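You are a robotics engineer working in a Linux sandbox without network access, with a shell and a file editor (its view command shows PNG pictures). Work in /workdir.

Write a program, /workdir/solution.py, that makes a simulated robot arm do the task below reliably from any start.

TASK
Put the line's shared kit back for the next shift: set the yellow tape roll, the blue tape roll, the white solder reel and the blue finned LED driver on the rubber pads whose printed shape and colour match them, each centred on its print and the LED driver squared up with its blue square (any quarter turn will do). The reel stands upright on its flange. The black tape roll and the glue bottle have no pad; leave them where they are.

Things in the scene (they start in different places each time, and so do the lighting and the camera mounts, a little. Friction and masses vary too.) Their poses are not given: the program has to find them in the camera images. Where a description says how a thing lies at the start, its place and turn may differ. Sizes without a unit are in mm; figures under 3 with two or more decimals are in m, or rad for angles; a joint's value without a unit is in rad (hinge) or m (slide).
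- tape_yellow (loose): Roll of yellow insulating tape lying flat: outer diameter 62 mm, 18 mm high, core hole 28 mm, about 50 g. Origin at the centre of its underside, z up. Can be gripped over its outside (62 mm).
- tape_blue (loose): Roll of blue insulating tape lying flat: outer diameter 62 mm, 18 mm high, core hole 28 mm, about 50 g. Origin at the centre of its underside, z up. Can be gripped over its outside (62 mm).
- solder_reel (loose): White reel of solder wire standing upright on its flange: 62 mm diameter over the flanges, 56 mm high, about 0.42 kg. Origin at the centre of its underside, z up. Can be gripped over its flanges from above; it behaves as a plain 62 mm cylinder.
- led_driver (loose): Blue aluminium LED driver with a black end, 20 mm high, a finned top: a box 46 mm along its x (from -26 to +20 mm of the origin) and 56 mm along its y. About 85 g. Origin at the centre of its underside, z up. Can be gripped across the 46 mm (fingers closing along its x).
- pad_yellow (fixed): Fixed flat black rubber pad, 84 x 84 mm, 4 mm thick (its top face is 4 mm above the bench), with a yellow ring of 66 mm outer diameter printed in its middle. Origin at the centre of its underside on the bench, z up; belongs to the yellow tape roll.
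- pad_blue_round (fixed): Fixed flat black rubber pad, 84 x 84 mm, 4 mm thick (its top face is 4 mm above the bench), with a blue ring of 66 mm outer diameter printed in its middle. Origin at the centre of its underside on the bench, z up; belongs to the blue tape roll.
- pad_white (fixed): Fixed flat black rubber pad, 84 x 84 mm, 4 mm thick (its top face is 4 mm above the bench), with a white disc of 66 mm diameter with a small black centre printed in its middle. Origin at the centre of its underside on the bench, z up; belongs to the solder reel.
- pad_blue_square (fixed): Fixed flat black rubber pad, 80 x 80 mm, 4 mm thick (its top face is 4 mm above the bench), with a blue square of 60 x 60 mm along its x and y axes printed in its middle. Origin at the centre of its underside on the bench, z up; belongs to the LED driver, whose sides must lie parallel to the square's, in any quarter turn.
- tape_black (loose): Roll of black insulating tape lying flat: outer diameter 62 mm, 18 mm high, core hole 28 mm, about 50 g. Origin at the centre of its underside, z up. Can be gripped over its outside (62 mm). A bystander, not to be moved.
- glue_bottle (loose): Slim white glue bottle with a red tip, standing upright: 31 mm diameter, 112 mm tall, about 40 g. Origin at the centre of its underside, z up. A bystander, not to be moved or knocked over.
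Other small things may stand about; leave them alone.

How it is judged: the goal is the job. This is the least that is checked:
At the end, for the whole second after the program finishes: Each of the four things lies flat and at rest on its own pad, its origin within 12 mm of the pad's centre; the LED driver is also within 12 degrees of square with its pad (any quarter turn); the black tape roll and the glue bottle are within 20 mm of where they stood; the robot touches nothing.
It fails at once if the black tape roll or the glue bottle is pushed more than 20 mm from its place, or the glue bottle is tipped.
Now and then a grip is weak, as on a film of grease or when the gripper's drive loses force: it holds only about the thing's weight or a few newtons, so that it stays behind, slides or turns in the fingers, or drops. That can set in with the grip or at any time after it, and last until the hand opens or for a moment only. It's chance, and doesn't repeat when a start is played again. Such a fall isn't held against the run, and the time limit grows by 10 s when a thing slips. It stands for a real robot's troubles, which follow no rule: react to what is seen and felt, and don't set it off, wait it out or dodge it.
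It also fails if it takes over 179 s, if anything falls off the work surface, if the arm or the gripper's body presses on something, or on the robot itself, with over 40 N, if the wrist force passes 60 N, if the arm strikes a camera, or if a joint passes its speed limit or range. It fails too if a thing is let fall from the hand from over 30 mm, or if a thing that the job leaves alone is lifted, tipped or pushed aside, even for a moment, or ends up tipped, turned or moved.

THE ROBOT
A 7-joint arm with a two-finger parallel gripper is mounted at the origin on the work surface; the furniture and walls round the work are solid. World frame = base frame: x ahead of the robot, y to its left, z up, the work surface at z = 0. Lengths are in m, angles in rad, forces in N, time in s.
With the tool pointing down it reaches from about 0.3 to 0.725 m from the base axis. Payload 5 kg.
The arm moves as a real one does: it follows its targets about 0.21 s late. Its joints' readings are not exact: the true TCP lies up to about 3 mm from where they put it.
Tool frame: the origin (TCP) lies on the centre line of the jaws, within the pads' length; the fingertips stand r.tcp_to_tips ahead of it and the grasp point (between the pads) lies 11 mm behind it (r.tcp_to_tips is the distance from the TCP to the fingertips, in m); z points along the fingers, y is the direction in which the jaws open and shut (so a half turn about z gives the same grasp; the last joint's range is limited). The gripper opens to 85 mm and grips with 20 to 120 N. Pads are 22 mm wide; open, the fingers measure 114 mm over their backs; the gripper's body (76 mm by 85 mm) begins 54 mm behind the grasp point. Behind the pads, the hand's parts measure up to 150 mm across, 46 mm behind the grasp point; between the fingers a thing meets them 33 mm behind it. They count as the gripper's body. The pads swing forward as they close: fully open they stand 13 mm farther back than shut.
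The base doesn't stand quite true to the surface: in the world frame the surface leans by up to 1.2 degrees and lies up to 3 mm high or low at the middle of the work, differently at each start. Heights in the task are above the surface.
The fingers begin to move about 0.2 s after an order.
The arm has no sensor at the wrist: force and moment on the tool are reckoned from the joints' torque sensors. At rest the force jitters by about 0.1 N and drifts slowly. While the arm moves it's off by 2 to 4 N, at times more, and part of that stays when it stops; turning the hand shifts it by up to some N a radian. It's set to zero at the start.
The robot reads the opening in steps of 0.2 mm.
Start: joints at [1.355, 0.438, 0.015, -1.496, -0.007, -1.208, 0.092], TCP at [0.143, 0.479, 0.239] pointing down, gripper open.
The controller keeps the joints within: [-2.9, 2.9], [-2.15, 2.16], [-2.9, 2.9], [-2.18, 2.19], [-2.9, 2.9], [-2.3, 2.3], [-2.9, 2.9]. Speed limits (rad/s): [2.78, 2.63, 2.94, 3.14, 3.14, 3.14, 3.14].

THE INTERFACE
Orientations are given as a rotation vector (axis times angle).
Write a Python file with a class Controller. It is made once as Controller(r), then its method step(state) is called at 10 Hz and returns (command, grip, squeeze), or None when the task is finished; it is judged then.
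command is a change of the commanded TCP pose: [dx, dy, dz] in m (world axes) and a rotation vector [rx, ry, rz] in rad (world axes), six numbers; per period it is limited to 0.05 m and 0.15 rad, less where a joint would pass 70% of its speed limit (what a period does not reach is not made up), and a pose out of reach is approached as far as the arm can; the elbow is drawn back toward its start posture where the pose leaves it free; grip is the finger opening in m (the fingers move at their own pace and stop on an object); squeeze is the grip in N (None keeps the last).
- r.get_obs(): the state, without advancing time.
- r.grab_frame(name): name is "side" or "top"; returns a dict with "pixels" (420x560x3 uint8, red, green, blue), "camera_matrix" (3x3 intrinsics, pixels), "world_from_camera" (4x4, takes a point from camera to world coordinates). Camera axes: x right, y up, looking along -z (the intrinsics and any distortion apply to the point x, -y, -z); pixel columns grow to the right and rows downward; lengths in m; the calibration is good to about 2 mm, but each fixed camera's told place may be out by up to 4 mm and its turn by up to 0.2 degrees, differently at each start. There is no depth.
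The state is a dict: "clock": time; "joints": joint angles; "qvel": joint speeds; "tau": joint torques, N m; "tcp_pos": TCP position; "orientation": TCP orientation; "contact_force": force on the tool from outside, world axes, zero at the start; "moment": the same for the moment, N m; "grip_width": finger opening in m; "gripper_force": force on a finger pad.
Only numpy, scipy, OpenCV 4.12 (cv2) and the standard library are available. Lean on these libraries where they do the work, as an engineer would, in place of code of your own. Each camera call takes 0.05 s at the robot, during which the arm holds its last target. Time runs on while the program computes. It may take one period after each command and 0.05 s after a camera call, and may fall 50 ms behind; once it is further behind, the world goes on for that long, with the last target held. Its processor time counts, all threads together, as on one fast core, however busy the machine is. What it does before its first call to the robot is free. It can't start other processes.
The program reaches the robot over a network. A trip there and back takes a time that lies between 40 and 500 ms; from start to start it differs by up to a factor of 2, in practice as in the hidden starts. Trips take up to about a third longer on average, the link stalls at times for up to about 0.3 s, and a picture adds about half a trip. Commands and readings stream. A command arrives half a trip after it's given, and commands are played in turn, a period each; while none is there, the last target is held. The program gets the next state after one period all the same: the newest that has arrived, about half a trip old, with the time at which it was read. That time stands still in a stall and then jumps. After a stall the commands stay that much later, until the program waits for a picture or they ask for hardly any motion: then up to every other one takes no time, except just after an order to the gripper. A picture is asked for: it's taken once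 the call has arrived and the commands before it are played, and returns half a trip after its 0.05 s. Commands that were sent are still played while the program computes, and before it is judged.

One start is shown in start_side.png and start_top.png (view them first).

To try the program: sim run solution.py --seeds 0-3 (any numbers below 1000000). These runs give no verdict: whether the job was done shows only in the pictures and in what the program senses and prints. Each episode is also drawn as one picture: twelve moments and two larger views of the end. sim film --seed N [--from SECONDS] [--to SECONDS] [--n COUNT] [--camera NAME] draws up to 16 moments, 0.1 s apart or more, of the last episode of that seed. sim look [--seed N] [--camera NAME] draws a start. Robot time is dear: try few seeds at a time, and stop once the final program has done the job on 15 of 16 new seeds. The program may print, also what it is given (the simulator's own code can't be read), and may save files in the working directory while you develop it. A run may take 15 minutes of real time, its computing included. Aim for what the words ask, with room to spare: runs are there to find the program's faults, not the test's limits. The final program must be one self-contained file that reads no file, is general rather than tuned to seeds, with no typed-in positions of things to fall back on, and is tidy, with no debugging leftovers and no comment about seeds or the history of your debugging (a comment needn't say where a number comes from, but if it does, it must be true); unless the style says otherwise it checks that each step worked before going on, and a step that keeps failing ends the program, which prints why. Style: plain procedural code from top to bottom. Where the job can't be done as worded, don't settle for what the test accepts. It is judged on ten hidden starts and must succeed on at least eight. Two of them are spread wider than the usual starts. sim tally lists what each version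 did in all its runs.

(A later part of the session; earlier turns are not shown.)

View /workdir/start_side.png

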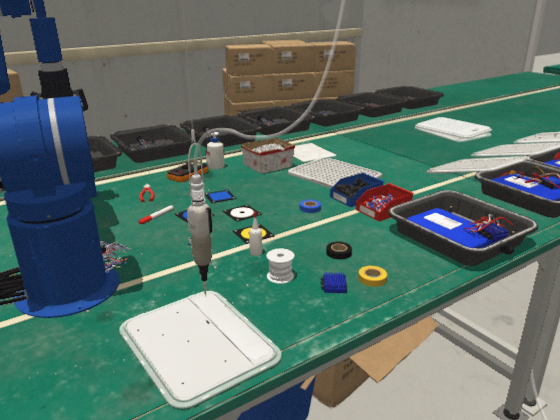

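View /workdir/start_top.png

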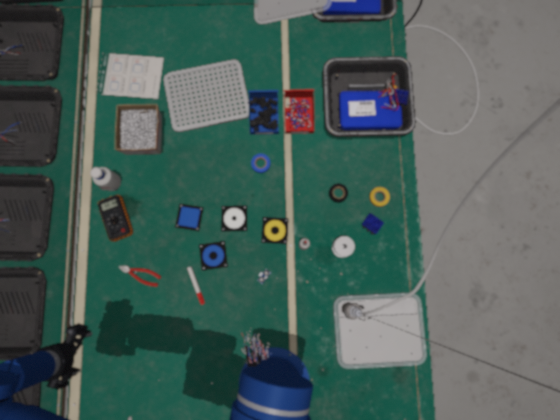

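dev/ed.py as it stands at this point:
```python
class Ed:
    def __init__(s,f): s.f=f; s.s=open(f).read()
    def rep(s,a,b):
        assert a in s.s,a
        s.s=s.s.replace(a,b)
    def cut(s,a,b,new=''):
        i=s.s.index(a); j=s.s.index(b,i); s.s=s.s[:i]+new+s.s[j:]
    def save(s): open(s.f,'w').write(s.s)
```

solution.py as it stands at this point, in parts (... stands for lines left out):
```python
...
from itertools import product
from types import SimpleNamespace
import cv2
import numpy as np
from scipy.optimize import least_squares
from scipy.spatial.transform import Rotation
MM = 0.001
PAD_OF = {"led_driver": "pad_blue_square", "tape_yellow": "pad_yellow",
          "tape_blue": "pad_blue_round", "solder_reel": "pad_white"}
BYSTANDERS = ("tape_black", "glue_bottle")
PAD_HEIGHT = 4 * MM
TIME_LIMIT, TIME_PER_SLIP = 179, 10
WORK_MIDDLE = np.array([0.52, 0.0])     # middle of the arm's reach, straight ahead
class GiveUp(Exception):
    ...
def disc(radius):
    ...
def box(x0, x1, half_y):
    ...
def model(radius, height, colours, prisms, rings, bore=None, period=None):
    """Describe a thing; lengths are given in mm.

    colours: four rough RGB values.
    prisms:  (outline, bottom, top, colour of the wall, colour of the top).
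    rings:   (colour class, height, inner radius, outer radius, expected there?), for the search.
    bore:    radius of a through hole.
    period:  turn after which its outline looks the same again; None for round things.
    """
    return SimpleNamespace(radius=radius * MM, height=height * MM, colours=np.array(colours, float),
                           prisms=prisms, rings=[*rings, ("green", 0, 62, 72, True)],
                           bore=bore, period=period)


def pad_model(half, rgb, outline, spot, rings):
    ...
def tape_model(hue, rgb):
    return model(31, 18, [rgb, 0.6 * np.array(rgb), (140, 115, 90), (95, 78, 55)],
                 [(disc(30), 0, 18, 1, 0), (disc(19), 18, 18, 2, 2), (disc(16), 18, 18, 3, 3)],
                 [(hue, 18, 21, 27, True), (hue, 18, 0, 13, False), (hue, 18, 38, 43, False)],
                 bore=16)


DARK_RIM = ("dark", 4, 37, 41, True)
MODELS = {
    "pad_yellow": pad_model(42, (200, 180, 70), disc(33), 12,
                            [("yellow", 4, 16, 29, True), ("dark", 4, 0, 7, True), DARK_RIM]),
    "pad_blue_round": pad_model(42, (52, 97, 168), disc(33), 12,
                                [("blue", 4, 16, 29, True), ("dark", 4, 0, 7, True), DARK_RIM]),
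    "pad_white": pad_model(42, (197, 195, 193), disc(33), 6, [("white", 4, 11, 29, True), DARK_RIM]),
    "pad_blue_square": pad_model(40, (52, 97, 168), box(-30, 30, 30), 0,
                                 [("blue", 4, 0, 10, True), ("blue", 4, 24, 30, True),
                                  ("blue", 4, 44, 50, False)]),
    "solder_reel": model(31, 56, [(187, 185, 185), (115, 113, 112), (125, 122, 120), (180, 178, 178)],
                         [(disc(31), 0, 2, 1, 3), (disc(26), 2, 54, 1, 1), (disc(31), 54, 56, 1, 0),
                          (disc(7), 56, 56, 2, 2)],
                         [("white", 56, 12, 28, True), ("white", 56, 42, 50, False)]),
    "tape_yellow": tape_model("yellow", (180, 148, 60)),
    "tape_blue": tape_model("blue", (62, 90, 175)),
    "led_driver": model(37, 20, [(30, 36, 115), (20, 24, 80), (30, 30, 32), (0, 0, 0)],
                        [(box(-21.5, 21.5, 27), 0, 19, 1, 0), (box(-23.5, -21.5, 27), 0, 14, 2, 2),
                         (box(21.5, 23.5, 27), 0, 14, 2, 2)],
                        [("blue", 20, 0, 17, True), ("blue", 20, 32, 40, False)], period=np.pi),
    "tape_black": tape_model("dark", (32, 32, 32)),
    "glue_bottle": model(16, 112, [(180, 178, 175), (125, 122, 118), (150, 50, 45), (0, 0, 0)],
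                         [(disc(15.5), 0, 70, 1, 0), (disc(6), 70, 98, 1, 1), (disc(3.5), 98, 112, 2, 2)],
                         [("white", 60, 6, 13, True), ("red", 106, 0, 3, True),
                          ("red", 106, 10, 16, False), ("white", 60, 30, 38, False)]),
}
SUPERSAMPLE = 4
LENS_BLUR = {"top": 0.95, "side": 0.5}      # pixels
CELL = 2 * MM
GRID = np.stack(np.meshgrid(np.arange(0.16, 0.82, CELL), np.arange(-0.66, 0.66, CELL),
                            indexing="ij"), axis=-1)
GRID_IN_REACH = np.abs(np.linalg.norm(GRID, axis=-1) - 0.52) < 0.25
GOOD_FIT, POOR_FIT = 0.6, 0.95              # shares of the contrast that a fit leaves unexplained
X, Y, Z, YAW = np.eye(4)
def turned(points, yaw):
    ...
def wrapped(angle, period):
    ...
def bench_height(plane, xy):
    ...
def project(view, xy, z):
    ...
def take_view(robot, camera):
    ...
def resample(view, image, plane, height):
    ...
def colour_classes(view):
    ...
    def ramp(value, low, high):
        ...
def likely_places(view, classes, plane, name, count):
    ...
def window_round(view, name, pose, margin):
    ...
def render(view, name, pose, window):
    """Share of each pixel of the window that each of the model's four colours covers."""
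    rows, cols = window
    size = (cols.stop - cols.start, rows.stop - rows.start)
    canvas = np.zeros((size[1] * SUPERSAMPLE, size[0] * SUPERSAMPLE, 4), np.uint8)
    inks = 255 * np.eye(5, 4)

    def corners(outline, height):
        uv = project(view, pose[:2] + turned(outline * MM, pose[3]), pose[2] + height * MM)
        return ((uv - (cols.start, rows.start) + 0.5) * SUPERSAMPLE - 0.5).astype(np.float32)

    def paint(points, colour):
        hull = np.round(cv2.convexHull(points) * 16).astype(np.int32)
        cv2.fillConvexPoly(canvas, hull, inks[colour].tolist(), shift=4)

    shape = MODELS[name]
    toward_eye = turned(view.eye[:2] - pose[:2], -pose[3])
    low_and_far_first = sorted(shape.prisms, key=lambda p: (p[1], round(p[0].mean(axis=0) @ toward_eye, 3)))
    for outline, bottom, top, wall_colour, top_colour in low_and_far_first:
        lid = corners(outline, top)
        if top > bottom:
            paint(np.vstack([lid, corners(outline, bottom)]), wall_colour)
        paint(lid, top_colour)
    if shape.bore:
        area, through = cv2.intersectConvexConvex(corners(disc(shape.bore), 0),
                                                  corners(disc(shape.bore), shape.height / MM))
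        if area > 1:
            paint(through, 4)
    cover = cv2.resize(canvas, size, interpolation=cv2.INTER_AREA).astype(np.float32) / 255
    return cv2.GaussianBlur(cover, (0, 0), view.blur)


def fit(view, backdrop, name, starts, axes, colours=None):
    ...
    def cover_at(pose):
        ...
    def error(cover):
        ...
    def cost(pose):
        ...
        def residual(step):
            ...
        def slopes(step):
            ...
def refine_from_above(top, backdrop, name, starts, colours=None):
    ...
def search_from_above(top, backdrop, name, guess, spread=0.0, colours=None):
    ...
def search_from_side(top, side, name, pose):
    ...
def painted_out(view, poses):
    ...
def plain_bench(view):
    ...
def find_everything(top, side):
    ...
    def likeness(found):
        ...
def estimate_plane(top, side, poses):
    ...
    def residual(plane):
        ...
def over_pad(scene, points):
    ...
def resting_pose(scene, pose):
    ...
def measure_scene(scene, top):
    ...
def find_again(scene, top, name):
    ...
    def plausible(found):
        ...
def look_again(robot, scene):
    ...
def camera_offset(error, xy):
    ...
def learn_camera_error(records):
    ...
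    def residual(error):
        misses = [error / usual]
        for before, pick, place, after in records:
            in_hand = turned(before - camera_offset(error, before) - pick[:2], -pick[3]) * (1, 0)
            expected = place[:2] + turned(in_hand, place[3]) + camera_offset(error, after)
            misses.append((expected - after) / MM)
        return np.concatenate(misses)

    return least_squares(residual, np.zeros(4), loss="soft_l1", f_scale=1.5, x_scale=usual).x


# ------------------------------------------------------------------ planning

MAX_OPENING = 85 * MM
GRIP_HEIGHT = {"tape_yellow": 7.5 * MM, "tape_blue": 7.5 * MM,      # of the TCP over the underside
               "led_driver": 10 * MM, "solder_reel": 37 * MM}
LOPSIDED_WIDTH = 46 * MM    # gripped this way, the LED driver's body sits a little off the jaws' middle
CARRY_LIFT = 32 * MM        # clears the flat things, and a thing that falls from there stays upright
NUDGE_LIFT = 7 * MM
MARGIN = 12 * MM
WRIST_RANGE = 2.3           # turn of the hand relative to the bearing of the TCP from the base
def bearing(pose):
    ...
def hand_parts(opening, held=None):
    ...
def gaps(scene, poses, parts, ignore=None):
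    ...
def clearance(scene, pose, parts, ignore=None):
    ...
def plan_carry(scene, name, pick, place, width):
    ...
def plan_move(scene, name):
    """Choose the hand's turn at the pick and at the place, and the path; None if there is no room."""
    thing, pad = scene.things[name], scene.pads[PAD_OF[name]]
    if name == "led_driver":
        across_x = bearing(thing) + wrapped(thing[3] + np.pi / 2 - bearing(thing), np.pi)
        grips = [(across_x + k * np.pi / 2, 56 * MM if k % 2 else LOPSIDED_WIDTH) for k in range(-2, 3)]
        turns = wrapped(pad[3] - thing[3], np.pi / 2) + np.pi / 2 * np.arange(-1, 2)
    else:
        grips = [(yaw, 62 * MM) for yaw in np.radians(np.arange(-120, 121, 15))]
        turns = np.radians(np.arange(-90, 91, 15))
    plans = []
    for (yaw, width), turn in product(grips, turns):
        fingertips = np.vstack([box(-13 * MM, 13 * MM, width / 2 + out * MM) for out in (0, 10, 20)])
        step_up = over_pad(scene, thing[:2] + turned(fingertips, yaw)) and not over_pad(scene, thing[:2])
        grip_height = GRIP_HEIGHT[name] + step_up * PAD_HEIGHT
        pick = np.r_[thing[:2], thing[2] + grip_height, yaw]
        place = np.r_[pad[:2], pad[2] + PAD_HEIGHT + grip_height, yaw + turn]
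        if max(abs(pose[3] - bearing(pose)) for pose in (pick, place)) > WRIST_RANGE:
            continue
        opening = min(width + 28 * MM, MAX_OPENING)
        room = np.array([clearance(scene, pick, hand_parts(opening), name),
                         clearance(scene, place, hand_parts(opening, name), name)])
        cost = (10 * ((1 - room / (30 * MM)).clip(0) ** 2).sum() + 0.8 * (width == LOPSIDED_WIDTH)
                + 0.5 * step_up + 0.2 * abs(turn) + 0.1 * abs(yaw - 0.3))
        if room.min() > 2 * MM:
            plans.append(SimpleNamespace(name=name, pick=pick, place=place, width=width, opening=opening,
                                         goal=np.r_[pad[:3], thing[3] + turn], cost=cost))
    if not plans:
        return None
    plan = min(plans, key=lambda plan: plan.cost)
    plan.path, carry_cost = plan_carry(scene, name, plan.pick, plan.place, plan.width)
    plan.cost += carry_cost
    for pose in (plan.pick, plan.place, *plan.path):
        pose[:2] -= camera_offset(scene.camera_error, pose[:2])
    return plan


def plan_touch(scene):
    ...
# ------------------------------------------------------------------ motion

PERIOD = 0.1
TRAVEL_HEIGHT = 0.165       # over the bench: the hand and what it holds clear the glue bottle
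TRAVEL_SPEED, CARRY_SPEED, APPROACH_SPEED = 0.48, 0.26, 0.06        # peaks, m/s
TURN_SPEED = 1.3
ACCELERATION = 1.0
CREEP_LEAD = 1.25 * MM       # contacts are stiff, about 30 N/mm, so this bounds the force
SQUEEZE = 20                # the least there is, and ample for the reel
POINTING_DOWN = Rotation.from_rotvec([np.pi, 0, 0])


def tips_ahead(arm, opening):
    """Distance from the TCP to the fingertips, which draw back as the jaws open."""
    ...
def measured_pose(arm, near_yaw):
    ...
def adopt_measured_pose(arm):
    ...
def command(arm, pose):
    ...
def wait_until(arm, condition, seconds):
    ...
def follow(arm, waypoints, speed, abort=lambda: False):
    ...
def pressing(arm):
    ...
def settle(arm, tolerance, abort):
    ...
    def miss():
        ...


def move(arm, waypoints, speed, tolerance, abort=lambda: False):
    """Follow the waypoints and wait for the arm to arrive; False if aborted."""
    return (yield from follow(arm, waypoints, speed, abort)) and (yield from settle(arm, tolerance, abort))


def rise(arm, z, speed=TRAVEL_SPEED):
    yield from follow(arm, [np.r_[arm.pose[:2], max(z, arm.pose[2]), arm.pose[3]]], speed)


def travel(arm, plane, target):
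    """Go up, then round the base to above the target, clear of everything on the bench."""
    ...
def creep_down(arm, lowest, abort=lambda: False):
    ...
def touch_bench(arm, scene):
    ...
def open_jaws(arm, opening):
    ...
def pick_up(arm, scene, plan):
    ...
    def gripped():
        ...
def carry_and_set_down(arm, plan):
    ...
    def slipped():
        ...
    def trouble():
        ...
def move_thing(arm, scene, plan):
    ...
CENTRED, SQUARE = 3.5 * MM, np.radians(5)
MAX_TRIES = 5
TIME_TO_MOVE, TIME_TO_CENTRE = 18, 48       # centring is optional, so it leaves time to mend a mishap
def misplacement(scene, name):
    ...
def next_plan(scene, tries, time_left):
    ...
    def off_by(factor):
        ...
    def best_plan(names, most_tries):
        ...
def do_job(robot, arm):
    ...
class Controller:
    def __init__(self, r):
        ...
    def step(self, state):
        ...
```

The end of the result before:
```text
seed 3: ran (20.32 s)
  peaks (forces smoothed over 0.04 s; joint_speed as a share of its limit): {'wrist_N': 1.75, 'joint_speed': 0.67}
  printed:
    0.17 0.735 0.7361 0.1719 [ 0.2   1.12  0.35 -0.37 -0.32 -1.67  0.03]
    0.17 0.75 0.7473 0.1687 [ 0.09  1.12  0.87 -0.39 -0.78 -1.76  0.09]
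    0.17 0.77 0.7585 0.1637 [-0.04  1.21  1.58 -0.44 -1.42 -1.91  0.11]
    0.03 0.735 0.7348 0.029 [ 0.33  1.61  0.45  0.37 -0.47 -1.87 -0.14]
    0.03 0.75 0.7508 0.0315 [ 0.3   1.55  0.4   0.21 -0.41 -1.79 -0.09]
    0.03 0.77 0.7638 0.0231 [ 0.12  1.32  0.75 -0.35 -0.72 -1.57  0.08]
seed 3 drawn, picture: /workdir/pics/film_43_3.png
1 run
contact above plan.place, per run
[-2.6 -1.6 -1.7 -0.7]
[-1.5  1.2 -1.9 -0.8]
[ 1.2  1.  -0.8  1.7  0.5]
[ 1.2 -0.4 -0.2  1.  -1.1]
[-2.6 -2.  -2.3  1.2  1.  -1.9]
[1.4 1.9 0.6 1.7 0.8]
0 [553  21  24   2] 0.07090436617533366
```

```bash
cd /workdir; python3 - <<'E'
import sys; sys.path.insert(0,'dev')
from ed import Ed
e=Ed('solution.py')
e.rep('"tape_yellow": 7.5 * MM, "tape_blue": 7.5 * MM','"tape_yellow": 8.5 * MM, "tape_blue": 8.5 * MM')
e.rep('"led_driver": 10 * MM','"led_driver": 10.5 * MM')
e.rep("def rise(arm, z, speed=TRAVEL_SPEED):","def rise(arm, z):"); e.rep("arm.pose[3]]], speed)\n\n\ndef travel","arm.pose[3]]], TRAVEL_SPEED)\n\n\ndef travel")
e.rep("CREEP_LEAD = 1.25 * MM       #","CREEP_LEAD = 1.25 * MM      #")
e.rep("expected there?), for the search.\n","expected there?), for the search;\n             a wide ring of green bench is added to them.\n")
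e.rep('DARK_RIM = ("dark", 4, 37, 41, True)\nMODELS = {','DARK_RIM = ("dark", 4, 37, 41, True)\nMODELS = {      # in the order of the search, which leaves out places already taken')
e.rep("    inks = 255 * np.eye(5, 4)\n","    inks = 255 * np.eye(5, 4)       # the fifth erases\n")
e.rep("        fingertips = np.vstack(","        # Fingers that close over a pad beside the thing must stay above that pad.\n        fingertips = np.vstack(")
e.save()
E
sed -n 322,505p solution.py; python3 -m pyflakes solution.py 2>/dev/null; sim run solution.py --seeds 100-107
```

```text
            if score < best:
                break
            found = search_from_above(top, plain_bench(top), name, pose)
            score *= likeness(found)
            if name == "glue_bottle":       # small from above, but plain to see from the side
                score *= likeness(search_from_side(top, side, name, found.pose))
            if score > best:
                best, poses[name] = score, found.pose
        if name not in poses:
            raise GiveUp(f"{name} is not to be seen")
    return poses


def estimate_plane(top, side, poses):
    """The bench's plane (height at the origin, two slopes), triangulated from the two cameras."""
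    points, heights = [], []
    for name in [*PAD_OF, *PAD_OF.values(), "tape_black"]:
        found = search_from_side(top, side, name, poses[name])
        if found.misfit < GOOD_FIT:
            points.append(poses[name][:2])
            heights.append(found.pose[2])
    if len(points) < 4:
        raise GiveUp("the side camera shows too few things to tell how the bench leans")
    points, heights = np.array(points), np.array(heights)

    def residual(plane):
        return np.r_[(bench_height(plane, points) - heights) / MM, plane[1:] / 0.02]

    return least_squares(residual, np.r_[np.median(heights), 0, 0], loss="soft_l1", x_scale=MM).x


def over_pad(scene, points):
    """Whether any of the points lies over a pad or just beside one."""
    return any((np.abs(turned(points - pad[:2], -pad[3])).max(axis=-1) < 45 * MM).any()
               for pad in scene.pads.values())


def resting_pose(scene, pose):
    """The pose with the height of what lies under it: a pad or the bench."""
    height = bench_height(scene.plane, pose[:2]) + over_pad(scene, pose[:2]) * PAD_HEIGHT
    return np.r_[pose[:2], height, pose[3]]


def measure_scene(scene, top):
    """Refine all poses on the known plane, and keep a picture of the bench without the things."""
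    bare = painted_out(top, scene.pads | scene.things)
    scene.empty = painted_out(top, scene.things)
    for poses in (scene.pads, scene.things):
        for name, pose in poses.items():
            start = np.r_[pose[:2], bench_height(scene.plane, pose[:2]), pose[3]]
            found = refine_from_above(top, bare, name, [start])
            poses[name], scene.colours[name] = found.pose, found.colours


def find_again(scene, top, name):
    """A thing's pose: where it is expected if it shows there, else wherever it fits best."""
    colours = scene.colours[name]

    def plausible(found):
        return found.misfit < POOR_FIT and found.off_colour < 0.4

    found = refine_from_above(top, scene.empty, name, [resting_pose(scene, scene.things[name])], colours)
    shift = np.linalg.norm(found.pose[:2] - scene.things[name][:2])
    if plausible(found) and found.misfit < GOOD_FIT and shift < 6 * MM:
        return found.pose
    guesses = [(pose, 10 * MM) for _, pose in likely_places(top, colour_classes(top), scene.plane, name, 4)]
    guesses.append((scene.pads[PAD_OF[name]], 30 * MM))
    fits = [search_from_above(top, scene.empty, name, resting_pose(scene, guess), spread, colours)
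            for guess, spread in guesses]
    fits = [refine_from_above(top, scene.empty, name, [resting_pose(scene, found.pose)], colours)
            for found in fits]
    fits = [found for found in fits if plausible(found)]
    return min(fits, key=lambda found: found.misfit).pose if fits else None


def look_again(robot, scene):
    """Update the poses of the four things after one of them has been handled."""
    for _ in range(3):
        top = take_view(robot, "top")
        poses = {name: find_again(scene, top, name) for name in PAD_OF}
        missing = [name for name, pose in poses.items() if pose is None]
        if not missing:
            scene.things.update(poses)
            return
    raise GiveUp(f"{missing[0]} is not to be seen lying flat")


def camera_offset(error, xy):
    """How far from the arm's own coordinates the top camera sees a point, given its error terms."""
    shift_x, shift_y, turn, stretch = error
    dx, dy = xy - WORK_MIDDLE
    return np.array([shift_x - turn * dy + stretch * dx, shift_y + turn * dx + stretch * dy])


def learn_camera_error(records):
    """The error terms that best explain where things were seen after being placed.

    A placed thing lies on the jaws' centre line in their closing direction, and keeps across it
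    the offset it was picked with. So each placement gives two linear equations.
    """
    usual = np.array([4 * MM, 4 * MM, 0.006, 0.003])

    def residual(error):
        misses = [error / usual]
        for before, pick, place, after in records:
            in_hand = turned(before - camera_offset(error, before) - pick[:2], -pick[3]) * (1, 0)
            expected = place[:2] + turned(in_hand, place[3]) + camera_offset(error, after)
            misses.append((expected - after) / MM)
        return np.concatenate(misses)

    return least_squares(residual, np.zeros(4), loss="soft_l1", f_scale=1.5, x_scale=usual).x


# ------------------------------------------------------------------ planning

MAX_OPENING = 85 * MM
GRIP_HEIGHT = {"tape_yellow": 8.5 * MM, "tape_blue": 8.5 * MM,      # of the TCP over the underside
               "led_driver": 10.5 * MM, "solder_reel": 37 * MM}
LOPSIDED_WIDTH = 46 * MM    # gripped this way, the LED driver's body sits a little off the jaws' middle
CARRY_LIFT = 32 * MM        # clears the flat things, and a thing that falls from there stays upright
NUDGE_LIFT = 7 * MM
MARGIN = 12 * MM
WRIST_RANGE = 2.3           # turn of the hand relative to the bearing of the TCP from the base


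def bearing(pose):
    return np.arctan2(pose[..., 1], pose[..., 0])


def hand_parts(opening, held=None):
    """Rows of (half size in x, half size in y, corner radius, underside's height over the TCP)."""
    parts = [(13 * MM, opening / 2 + 15 * MM, 0, -6 * MM), (20 * MM, 67 * MM, 0, 24 * MM),
             (20 * MM, 76 * MM, 0, 38 * MM), (43 * MM, 43 * MM, 0, 65 * MM)]
    if held:
        parts.append((0, 0, MODELS[held].radius, -GRIP_HEIGHT[held]))
    return np.array(parts)


def gaps(scene, poses, parts, ignore=None):
    """Level and upright gaps from hand parts to things, each indexed [..., thing, part]."""
    names = [name for name in scene.things if name != ignore]
    places = np.array([scene.things[name] for name in names])
    radii, heights = np.array([(MODELS[name].radius, MODELS[name].height) for name in names]).T
    dx, dy = (places[:, i] - poses[..., i, None] for i in (0, 1))
    c, s = np.cos(poses[..., 3, None]), np.sin(poses[..., 3, None])
    beyond_x = np.maximum(np.abs(c * dx + s * dy)[..., None] - parts[:, 0], 0)
    beyond_y = np.maximum(np.abs(c * dy - s * dx)[..., None] - parts[:, 1], 0)
    level = np.hypot(beyond_x, beyond_y) - parts[:, 2] - radii[:, None]
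    upright = (poses[..., 2, None] - places[:, 2] - heights)[..., None] + parts[:, 3]
    return level, upright, names


def clearance(scene, pose, parts, ignore=None):
    """Room round the hand at a pose reached from straight above."""
    level, upright, _ = gaps(scene, pose, parts, ignore)
    return np.where(upright < 5 * MM, level, 0.1).min()


def plan_carry(scene, name, pick, place, width):
    """Path and cost of the best of a fan of curves: short, low, and if possible not over anything."""
    t = np.linspace(0, 1, 31)[:, None]
    run = place - pick
    length = np.linalg.norm(run[:2])
    if length < 20 * MM:
        return pick + t * run + NUDGE_LIFT * Z, 0.0
    sideways = np.array([-run[1], run[0], 0, 0]) / length
    bulges = np.linspace(-0.6, 0.6, 9) * min(length, 0.4)
    paths = np.array([pick + t * run + 3 * t * (1 - t) * (a * (1 - t) + b * t) * sideways
                      for a, b in product(bulges, bulges)])
    level, upright, names = gaps(scene, paths, hand_parts(width, name), name)
    lift = np.where(level < MARGIN, MARGIN - upright, 0).max(axis=(1, 2, 3)).clip(CARRY_LIFT)
    weights = np.array([3 if other in BYSTANDERS else 1 for other in names])
    overflown = (1 - level[..., -1].min(axis=1) / (25 * MM)).clip(0, 2) @ weights
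    reach = np.linalg.norm(paths[..., :2], axis=-1)
    ends = reach[0, [0, -1]]
    strays = (min(0.38, *ends) - reach.min(axis=1)).clip(0) + (reach.max(axis=1) - max(0.68, *ends)).clip(0)
    lengths = np.linalg.norm(np.diff(paths[..., :2], axis=1), axis=-1).sum(axis=1)
    costs = 2 * (lengths - length) + 10 * lift + 0.2 * overflown + 40 * strays
    best = np.argmin(costs)
    return paths[best] + lift[best] * Z, costs[best]


def plan_move(scene, name):
    """Choose the hand's turn at the pick and at the place, and the path; None if there is no room."""
seed 100: ran (119.2 s, 2.14 s of it while the program computed)
  peaks (forces smoothed over 0.04 s; joint_speed as a share of its limit): {'wrist_N': 30.42, 'joint_speed': 0.33}
  printed:
    led_driver: on its pad, 0.9 mm off centre, 0.7 degrees off square
    tape_yellow: on its pad, 1.6 mm off centre
    tape_blue: on its pad, 2.6 mm off centre
    solder_reel: on its pad, 2.9 mm off centre
seed 101: ran (119.38 s, 1.55 s of it while the program computed)
  peaks (forces smoothed over 0.04 s; joint_speed as a share of its limit): {'wrist_N': 26.17, 'joint_speed': 0.42}
  printed:
    led_driver: on its pad, 1.8 mm off centre, 2.3 degrees off square
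    tape_yellow: on its pad, 1.8 mm off centre
    tape_blue: on its pad, 2.2 mm off centre
    solder_reel: on its pad, 0.4 mm off centre
seed 102: ran (105.77 s, 1.49 s of it while the program computed)
  peaks (forces smoothed over 0.04 s; joint_speed as a share of its limit): {'wrist_N': 27.01, 'joint_speed': 0.3}
  printed:
    led_driver: on its pad, 2.4 mm off centre, 2.3 degrees off square
    tape_yellow: on its pad, 3.1 mm off centre
    tape_blue: on its pad, 1.8 mm off centre
    solder_reel: on its pad, 2.5 mm off centre
seed 103: ran (144.01 s, 1.84 s of it while the program computed)
  peaks (forces smoothed over 0.04 s; joint_speed as a share of its limit): {'wrist_N': 27.63, 'joint_speed': 0.3}
  printed:
    led_driver: on its pad, 2.7 mm off centre, 1.3 degrees off square
    tape_yellow: on its pad, 2.0 mm off centre
    tape_blue: on its pad, 2.4 mm off centre
    solder_reel: on its pad, 3.6 mm off centre
seed 104: ran (159.51 s, 2.57 s of it while the program computed)
  peaks (forces smoothed over 0.04 s; joint_speed as a share of its limit): {'wrist_N': 28.61, 'joint_speed': 0.31}
  printed:
    tape_blue: slipped out of the fingers
    led_driver: on its pad, 4.9 mm off centre, 3.8 degrees off square
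    tape_yellow: on its pad, 2.0 mm off centre
    tape_blue: on its pad, 0.2 mm off centre
    solder_reel: on its pad, 1.3 mm off centre
seed 105: ran (120.8 s, 1.48 s of it while the program computed)
  peaks (forces smoothed over 0.04 s; joint_speed as a share of its limit): {'wrist_N': 21.94, 'joint_speed': 0.38}
  printed:
    led_driver: on its pad, 1.9 mm off centre, 1.3 degrees off square
    tape_yellow: on its pad, 2.9 mm off centre
    tape_blue: on its pad, 3.1 mm off centre
    solder_reel: on its pad, 0.7 mm off centre
seed 106: ran (151.94 s, 1.88 s of it while the program computed)
  peaks (forces smoothed over 0.04 s; joint_speed as a share of its limit): {'wrist_N': 26.67, 'joint_speed': 0.34}
  printed:
    led_driver: on its pad, 2.6 mm off centre, 1.3 degrees off square
    tape_yellow: on its pad, 5.4 mm off centre
    tape_blue: on its pad, 2.6 mm off centre
    solder_reel: on its pad, 3.4 mm off centre
seed 107: ran (123.44 s, 1.96 s of it while the program computed)
  peaks (forces smoothed over 0.04 s; joint_speed as a share of its limit): {'wrist_N': 26.62, 'joint_speed': 0.39}
  printed:
    led_driver: on its pad, 2.2 mm off centre, 3.8 degrees off square
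    tape_yellow: on its pad, 3.3 mm off centre
    tape_blue: on its pad, 2.3 mm off centre
    solder_reel: on its pad, 0.5 mm off centre
seed 100 drawn, picture: /workdir/pics/film_51_100.png
seed 101 drawn, picture: /workdir/pics/film_51_101.png
seed 102 drawn, picture: /workdir/pics/film_51_102.png
seed 103 drawn, picture: /workdir/pics/film_51_103.png
seed 104 drawn, picture: /workdir/pics/film_51_104.png
seed 105 drawn, picture: /workdir/pics/film_51_105.png
seed 106 drawn, picture: /workdir/pics/film_51_106.png
seed 107 drawn, picture: /workdir/pics/film_51_107.png
8 run
```

```bash
cd /workdir; sim run solution.py --seeds 108-115; cat > dev/ends.py <<'E'
import cv2,numpy as np,glob,sys
T=[]
for s in range(int(sys.argv[1]),int(sys.argv[1])+8):
    im=cv2.imread(sorted(glob.glob('pics/film_*_%d.png'%s))[-1])
    a=cv2.resize(im[800:1010,130:470],(476,294),interpolation=cv2.INTER_CUBIC); b=cv2.resize(im[820:1010,770:1078],(476,294),interpolation=cv2.INTER_CUBIC)
    cv2.putText(a,str(s),(5,20),0,.7,(0,255,255),2); T.append(np.hstack([a,b]))
cv2.imwrite(sys.argv[2],np.vstack([np.hstack(T[i:i+2]) for i in range(0,8,2)]))
E
python3 dev/ends.py 100 dev/e1.png; python3 dev/ends.py 108 dev/e2.png
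```

View /workdir/dev/e1.png

View /workdir/dev/e2.png

```text
seed 108: ran (134.22 s, 1.74 s of it while the program computed)
  peaks (forces smoothed over 0.04 s; joint_speed as a share of its limit): {'wrist_N': 36.16, 'joint_speed': 0.28}
  printed:
    led_driver: on its pad, 3.4 mm off centre, 0.1 degrees off square
    tape_yellow: on its pad, 3.1 mm off centre
    tape_blue: on its pad, 3.0 mm off centre
    solder_reel: on its pad, 0.8 mm off centre
seed 109: ran (141.93 s, 2.0 s of it while the program computed)
  peaks (forces smoothed over 0.04 s; joint_speed as a share of its limit): {'wrist_N': 31.06, 'joint_speed': 0.3}
  printed:
    led_driver: on its pad, 4.3 mm off centre, 3.2 degrees off square
    tape_yellow: on its pad, 3.6 mm off centre
    tape_blue: on its pad, 0.9 mm off centre
    solder_reel: on its pad, 1.7 mm off centre
seed 110: ran (105.52 s, 1.56 s of it while the program computed)
  peaks (forces smoothed over 0.04 s; joint_speed as a share of its limit): {'wrist_N': 35.18, 'joint_speed': 0.29}
  printed:
    led_driver: on its pad, 2.9 mm off centre, 1.6 degrees off square
    tape_yellow: on its pad, 3.2 mm off centre
    tape_blue: on its pad, 2.1 mm off centre
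    solder_reel: on its pad, 2.9 mm off centre
seed 111: ran (128.67 s, 1.88 s of it while the program computed)
  peaks (forces smoothed over 0.04 s; joint_speed as a share of its limit): {'wrist_N': 27.66, 'joint_speed': 0.39}
  printed:
    led_driver: on its pad, 0.7 mm off centre, 1.6 degrees off square
    tape_yellow: on its pad, 1.8 mm off centre
    tape_blue: on its pad, 1.5 mm off centre
    solder_reel: on its pad, 1.3 mm off centre
seed 112: ran (121.79 s, 1.78 s of it while the program computed)
  peaks (forces smoothed over 0.04 s; joint_speed as a share of its limit): {'wrist_N': 37.28, 'joint_speed': 0.34}
  printed:
    led_driver: on its pad, 1.6 mm off centre, 0.4 degrees off square
    tape_yellow: on its pad, 0.8 mm off centre
    tape_blue: on its pad, 1.2 mm off centre
    solder_reel: on its pad, 2.9 mm off centre
seed 113: ran (141.12 s, 1.76 s of it while the program computed)
  peaks (forces smoothed over 0.04 s; joint_speed as a share of its limit): {'wrist_N': 24.97, 'joint_speed': 0.31}
  printed:
    led_driver: on its pad, 0.8 mm off centre, 0.8 degrees off square
    tape_yellow: on its pad, 2.6 mm off centre
    tape_blue: on its pad, 2.1 mm off centre
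    solder_reel: on its pad, 1.7 mm off centre
seed 114: ran (135.02 s, 1.62 s of it while the program computed)
  peaks (forces smoothed over 0.04 s; joint_speed as a share of its limit): {'wrist_N': 31.98, 'joint_speed': 0.35}
  printed:
    led_driver: on its pad, 3.0 mm off centre, 1.7 degrees off square
    tape_yellow: on its pad, 2.8 mm off centre
    tape_blue: on its pad, 2.8 mm off centre
    solder_reel: on its pad, 0.7 mm off centre
seed 115: ran (146.9 s, 1.97 s of it while the program computed)
  peaks (forces smoothed over 0.04 s; joint_speed as a share of its limit): {'wrist_N': 29.31, 'joint_speed': 0.29}
  printed:
    led_driver: on its pad, 4.1 mm off centre, 0.6 degrees off square
    tape_yellow: on its pad, 3.3 mm off centre
    tape_blue: on its pad, 2.4 mm off centre
    solder_reel: on its pad, 1.7 mm off centre
seed 108 drawn, picture: /workdir/pics/film_59_108.png
seed 109 drawn, picture: /workdir/pics/film_59_109.png
seed 110 drawn, picture: /workdir/pics/film_59_110.png
seed 111 drawn, picture: /workdir/pics/film_59_111.png
seed 112 drawn, picture: /workdir/pics/film_59_112.png
seed 113 drawn, picture: /workdir/pics/film_59_113.png
seed 114 drawn, picture: /workdir/pics/film_59_114.png
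seed 115 drawn, picture: /workdir/pics/film_59_115.png
8 run
```

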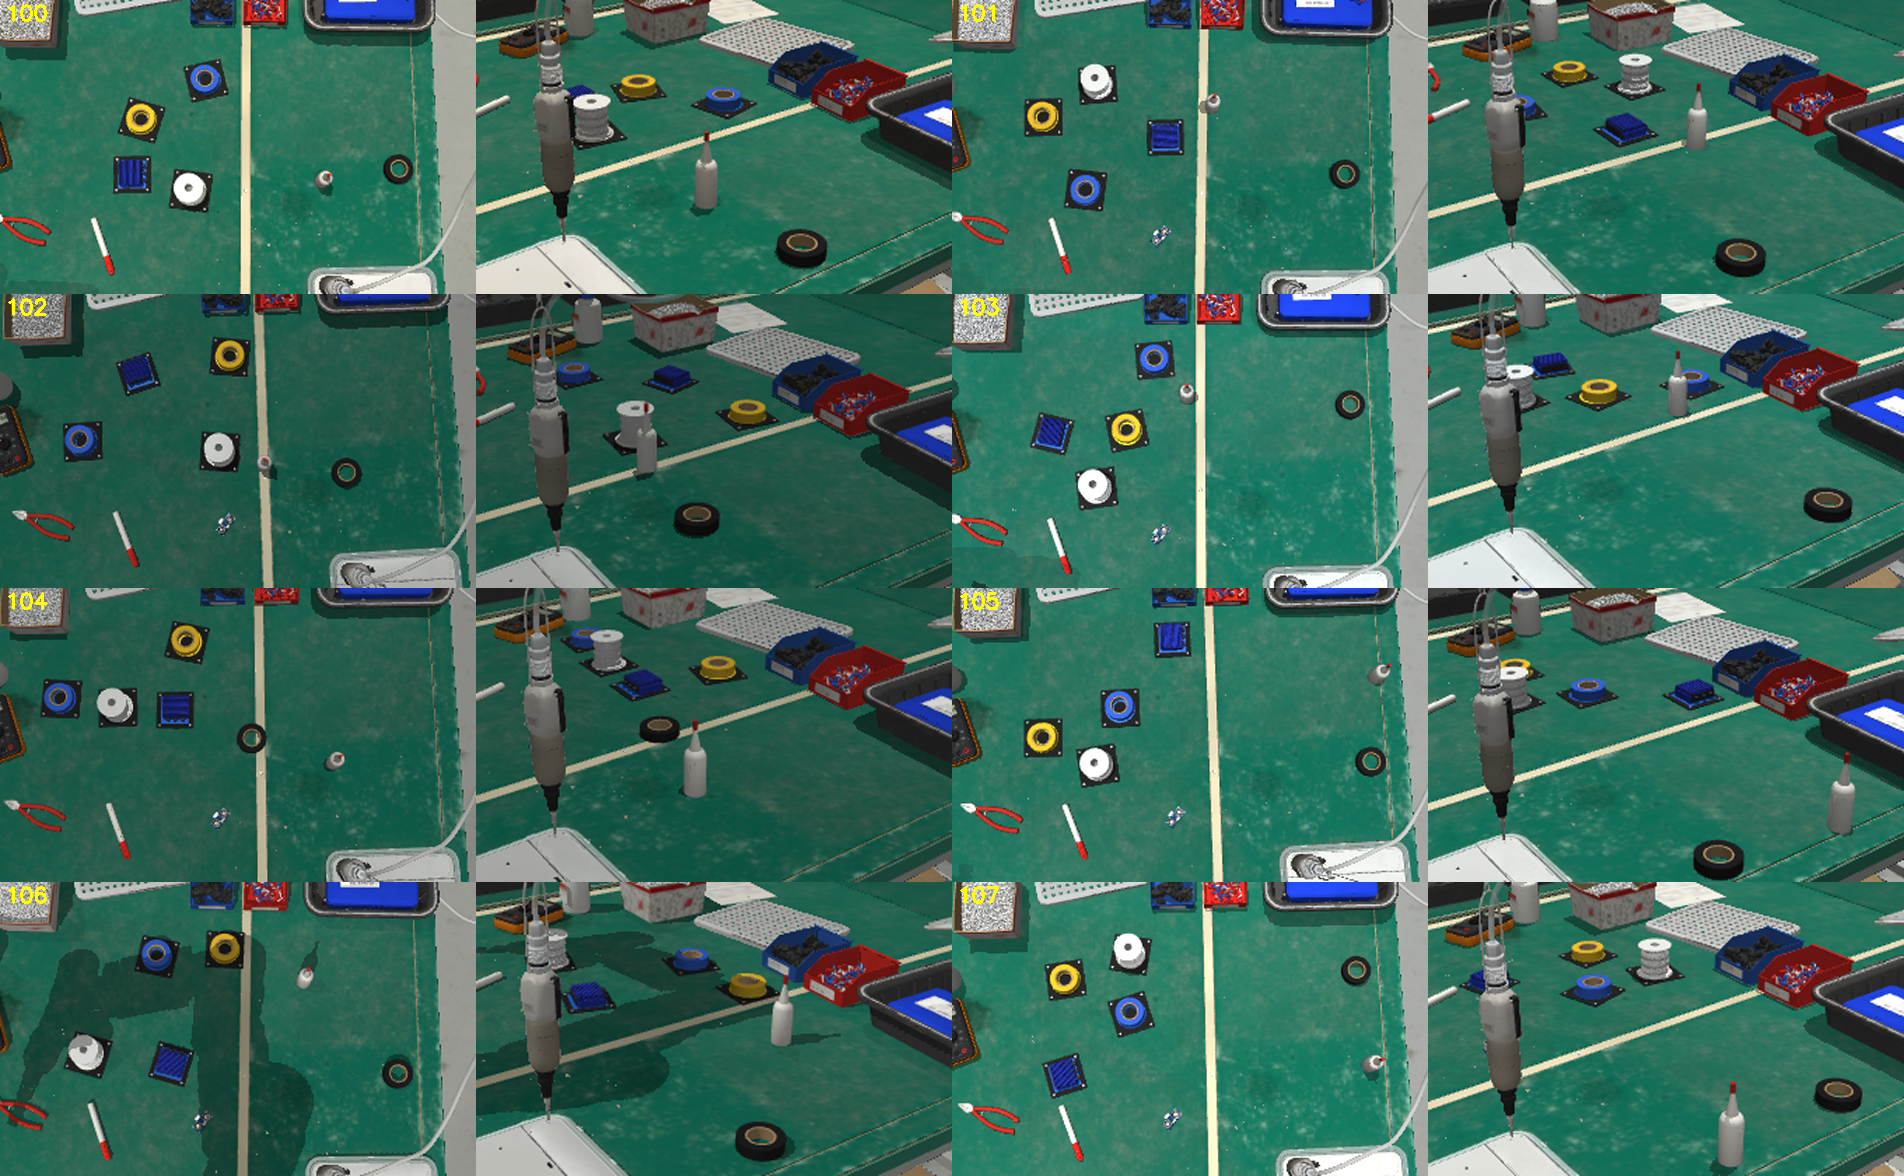

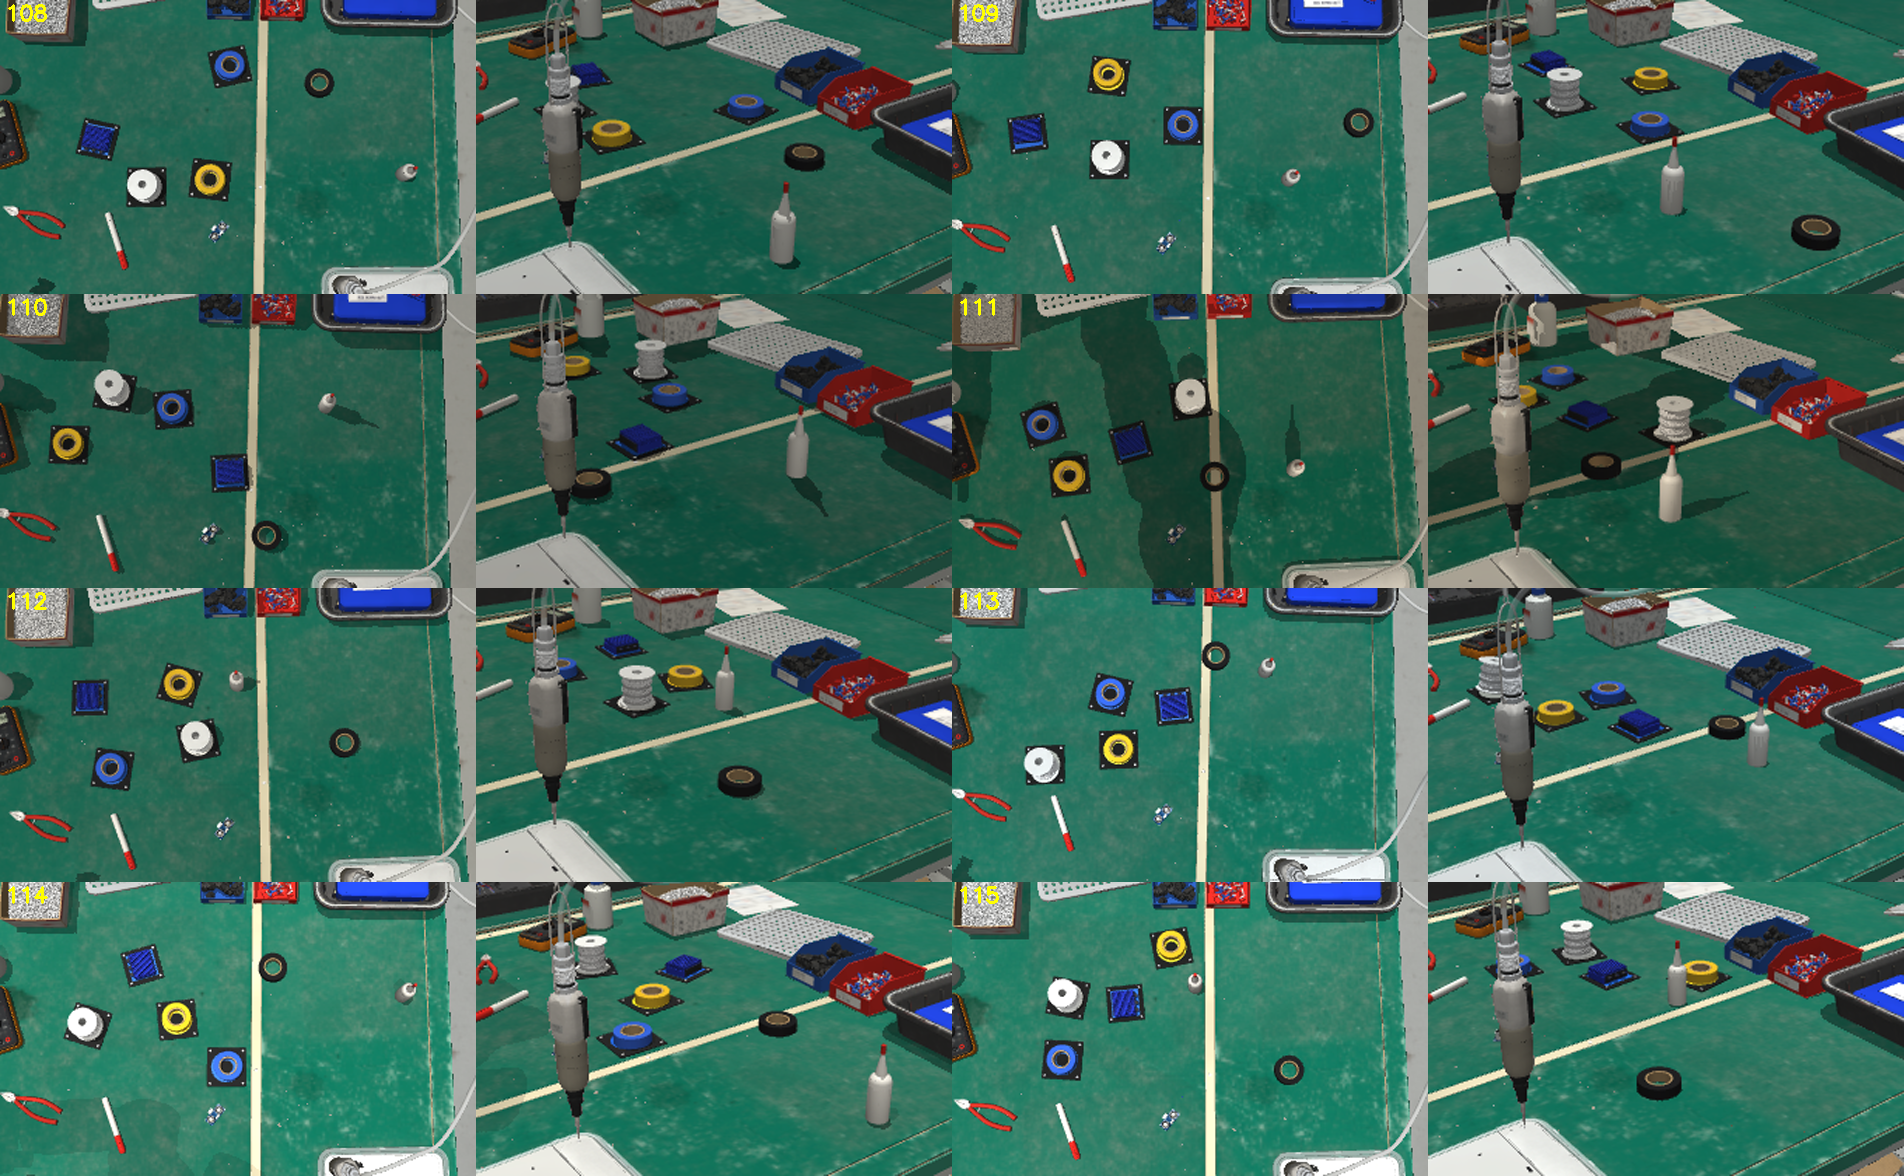

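```bash
cd /workdir; for s in $(seq 100 115); do p=$(sim film --seed $s --n 2 --camera top | grep -o '/workdir/pics/.*png'); cp $p dev/fl_$s.png; done; python3 - <<'E'
import cv2,numpy as np
T=[]
for s in range(100,116):
    im=cv2.imread('dev/fl_%d.png'%s); 
    if s==100: print(im.shape)
    h,w=im.shape[:2]; tw=h*4//3; a,b=im[:,:tw],im[:,tw:2*tw]
    d=np.clip(a*.35+3*cv2.absdiff(a,b).astype(float),0,255).astype(np.uint8)[int(.28*h):int(.72*h),int(.25*tw):int(.78*tw)]
    T.append(cv2.resize(d,(460,286)))
cv2.imwrite('dev/m.png',np.vstack([np.hstack(T[i:i+4]) for i in range(0,16,4)]))
E
sim tally | tail -30
```

View /workdir/dev/m.png

```text
(450, 1200, 3)
version 1, dev/probe.py: 1 runs, on seeds 0; peak wrist force 0 N, highest fall 0 mm, largest shift of a thing to be left alone 0 mm
version 2, dev/probe2.py: 1 runs, on seeds 0; peak wrist force 60 N, highest fall 0 mm, largest shift of a thing to be left alone 0 mm
version 3, dev/probe2.py: 1 runs, on seeds 0; peak wrist force 38 N, highest fall 0 mm, largest shift of a thing to be left alone 0 mm
version 4, dev/probe.py: 26 runs, on seeds 6-31; peak wrist force 0 N, highest fall 0 mm, largest shift of a thing to be left alone 0 mm
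version 5, dev/dbg.py: 1 runs, on seeds 0; peak wrist force 60 N, highest fall 0 mm, largest shift of a thing to be left alone 0 mm
version 6, dev/dbg.py: 3 runs, on seeds 0-2; peak wrist force 37 N, highest fall 1 mm, largest shift of a thing to be left alone 0 mm
version 7, dev/dbg.py: 3 runs, on seeds 3-5; peak wrist force 49 N, highest fall 0 mm, largest shift of a thing to be left alone 0 mm
version 8, dev/dbg.py: 6 runs, on seeds 6-11; peak wrist force 36 N, highest fall 18 mm, largest shift of a thing to be left alone 0 mm
version 9, dev/reach.py: 1 runs, on seeds 3; peak wrist force 2 N, highest fall 0 mm, largest shift of a thing to be left alone 0 mm
version 10, solution.py as it stands: 16 runs, on seeds 100-115; peak wrist force 37 N, highest fall 0 mm, largest shift of a thing to be left alone 0 mm
```

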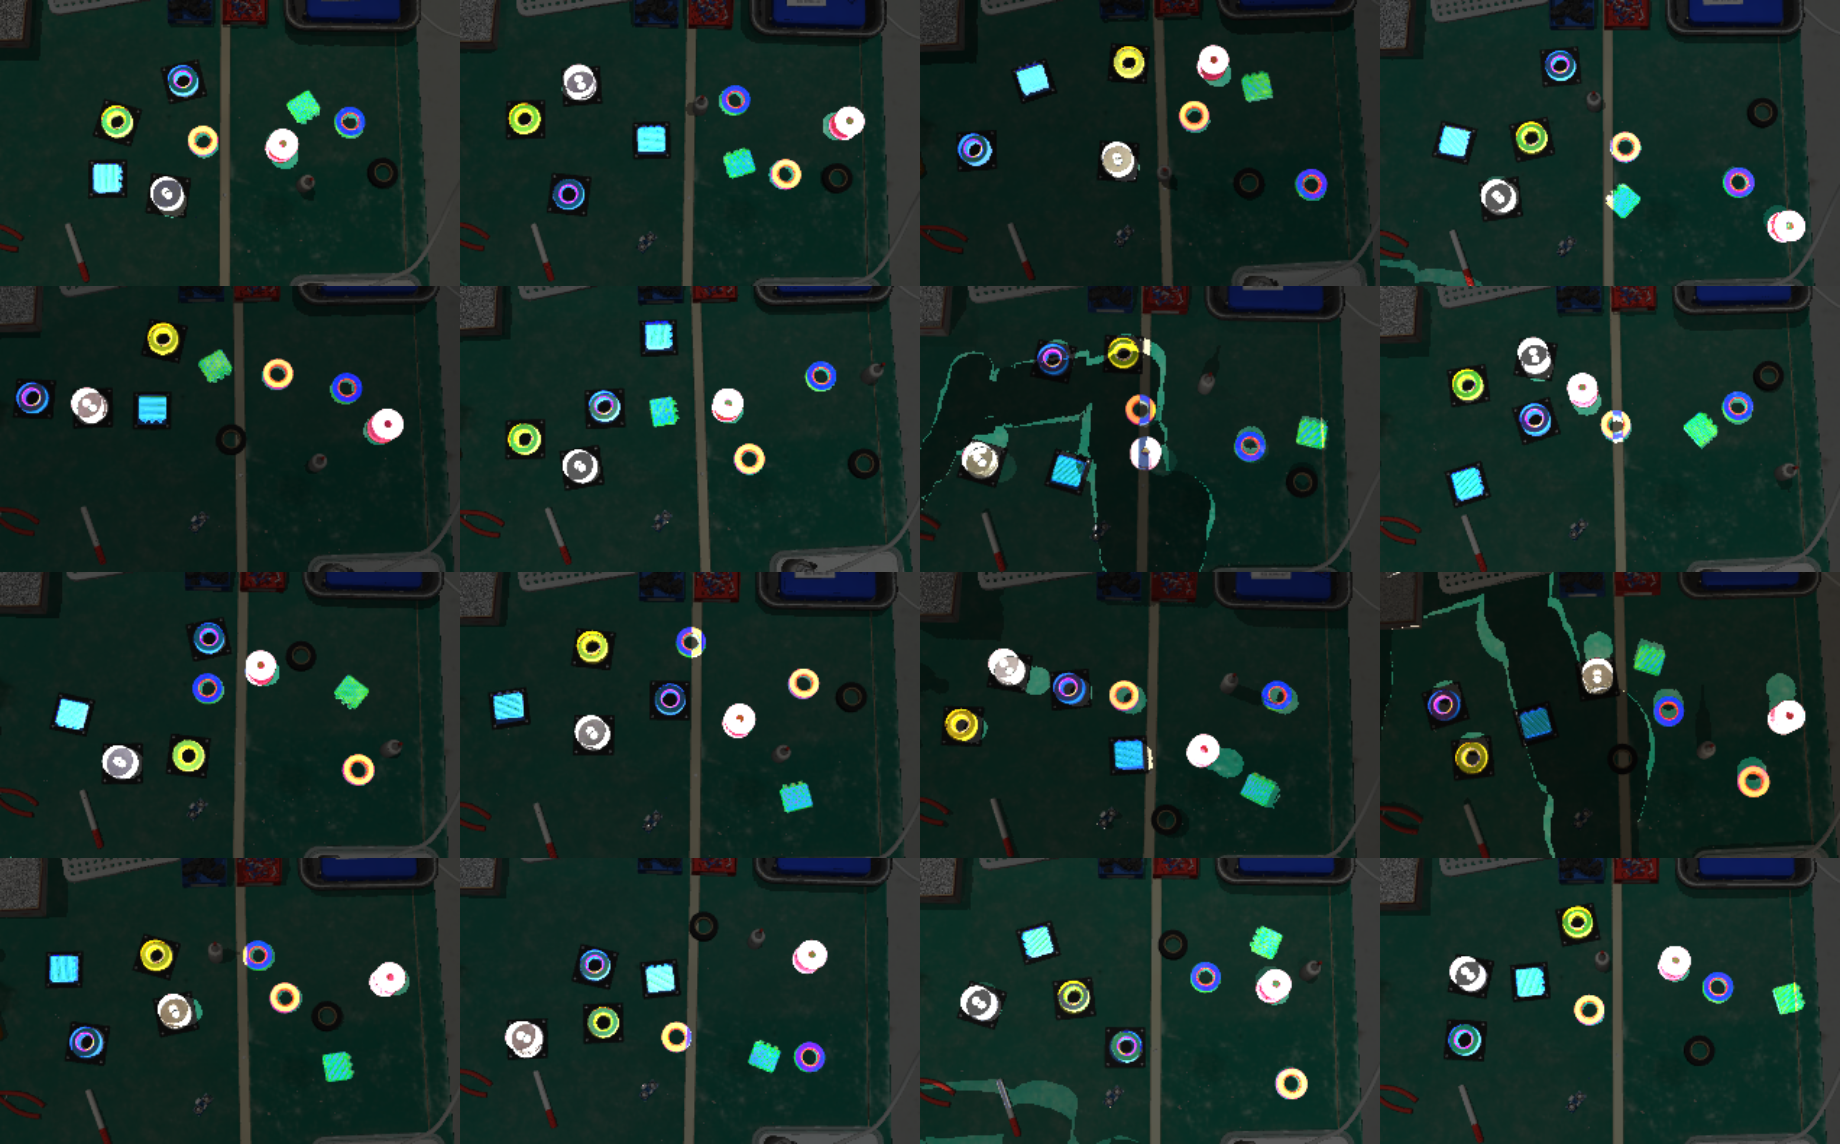

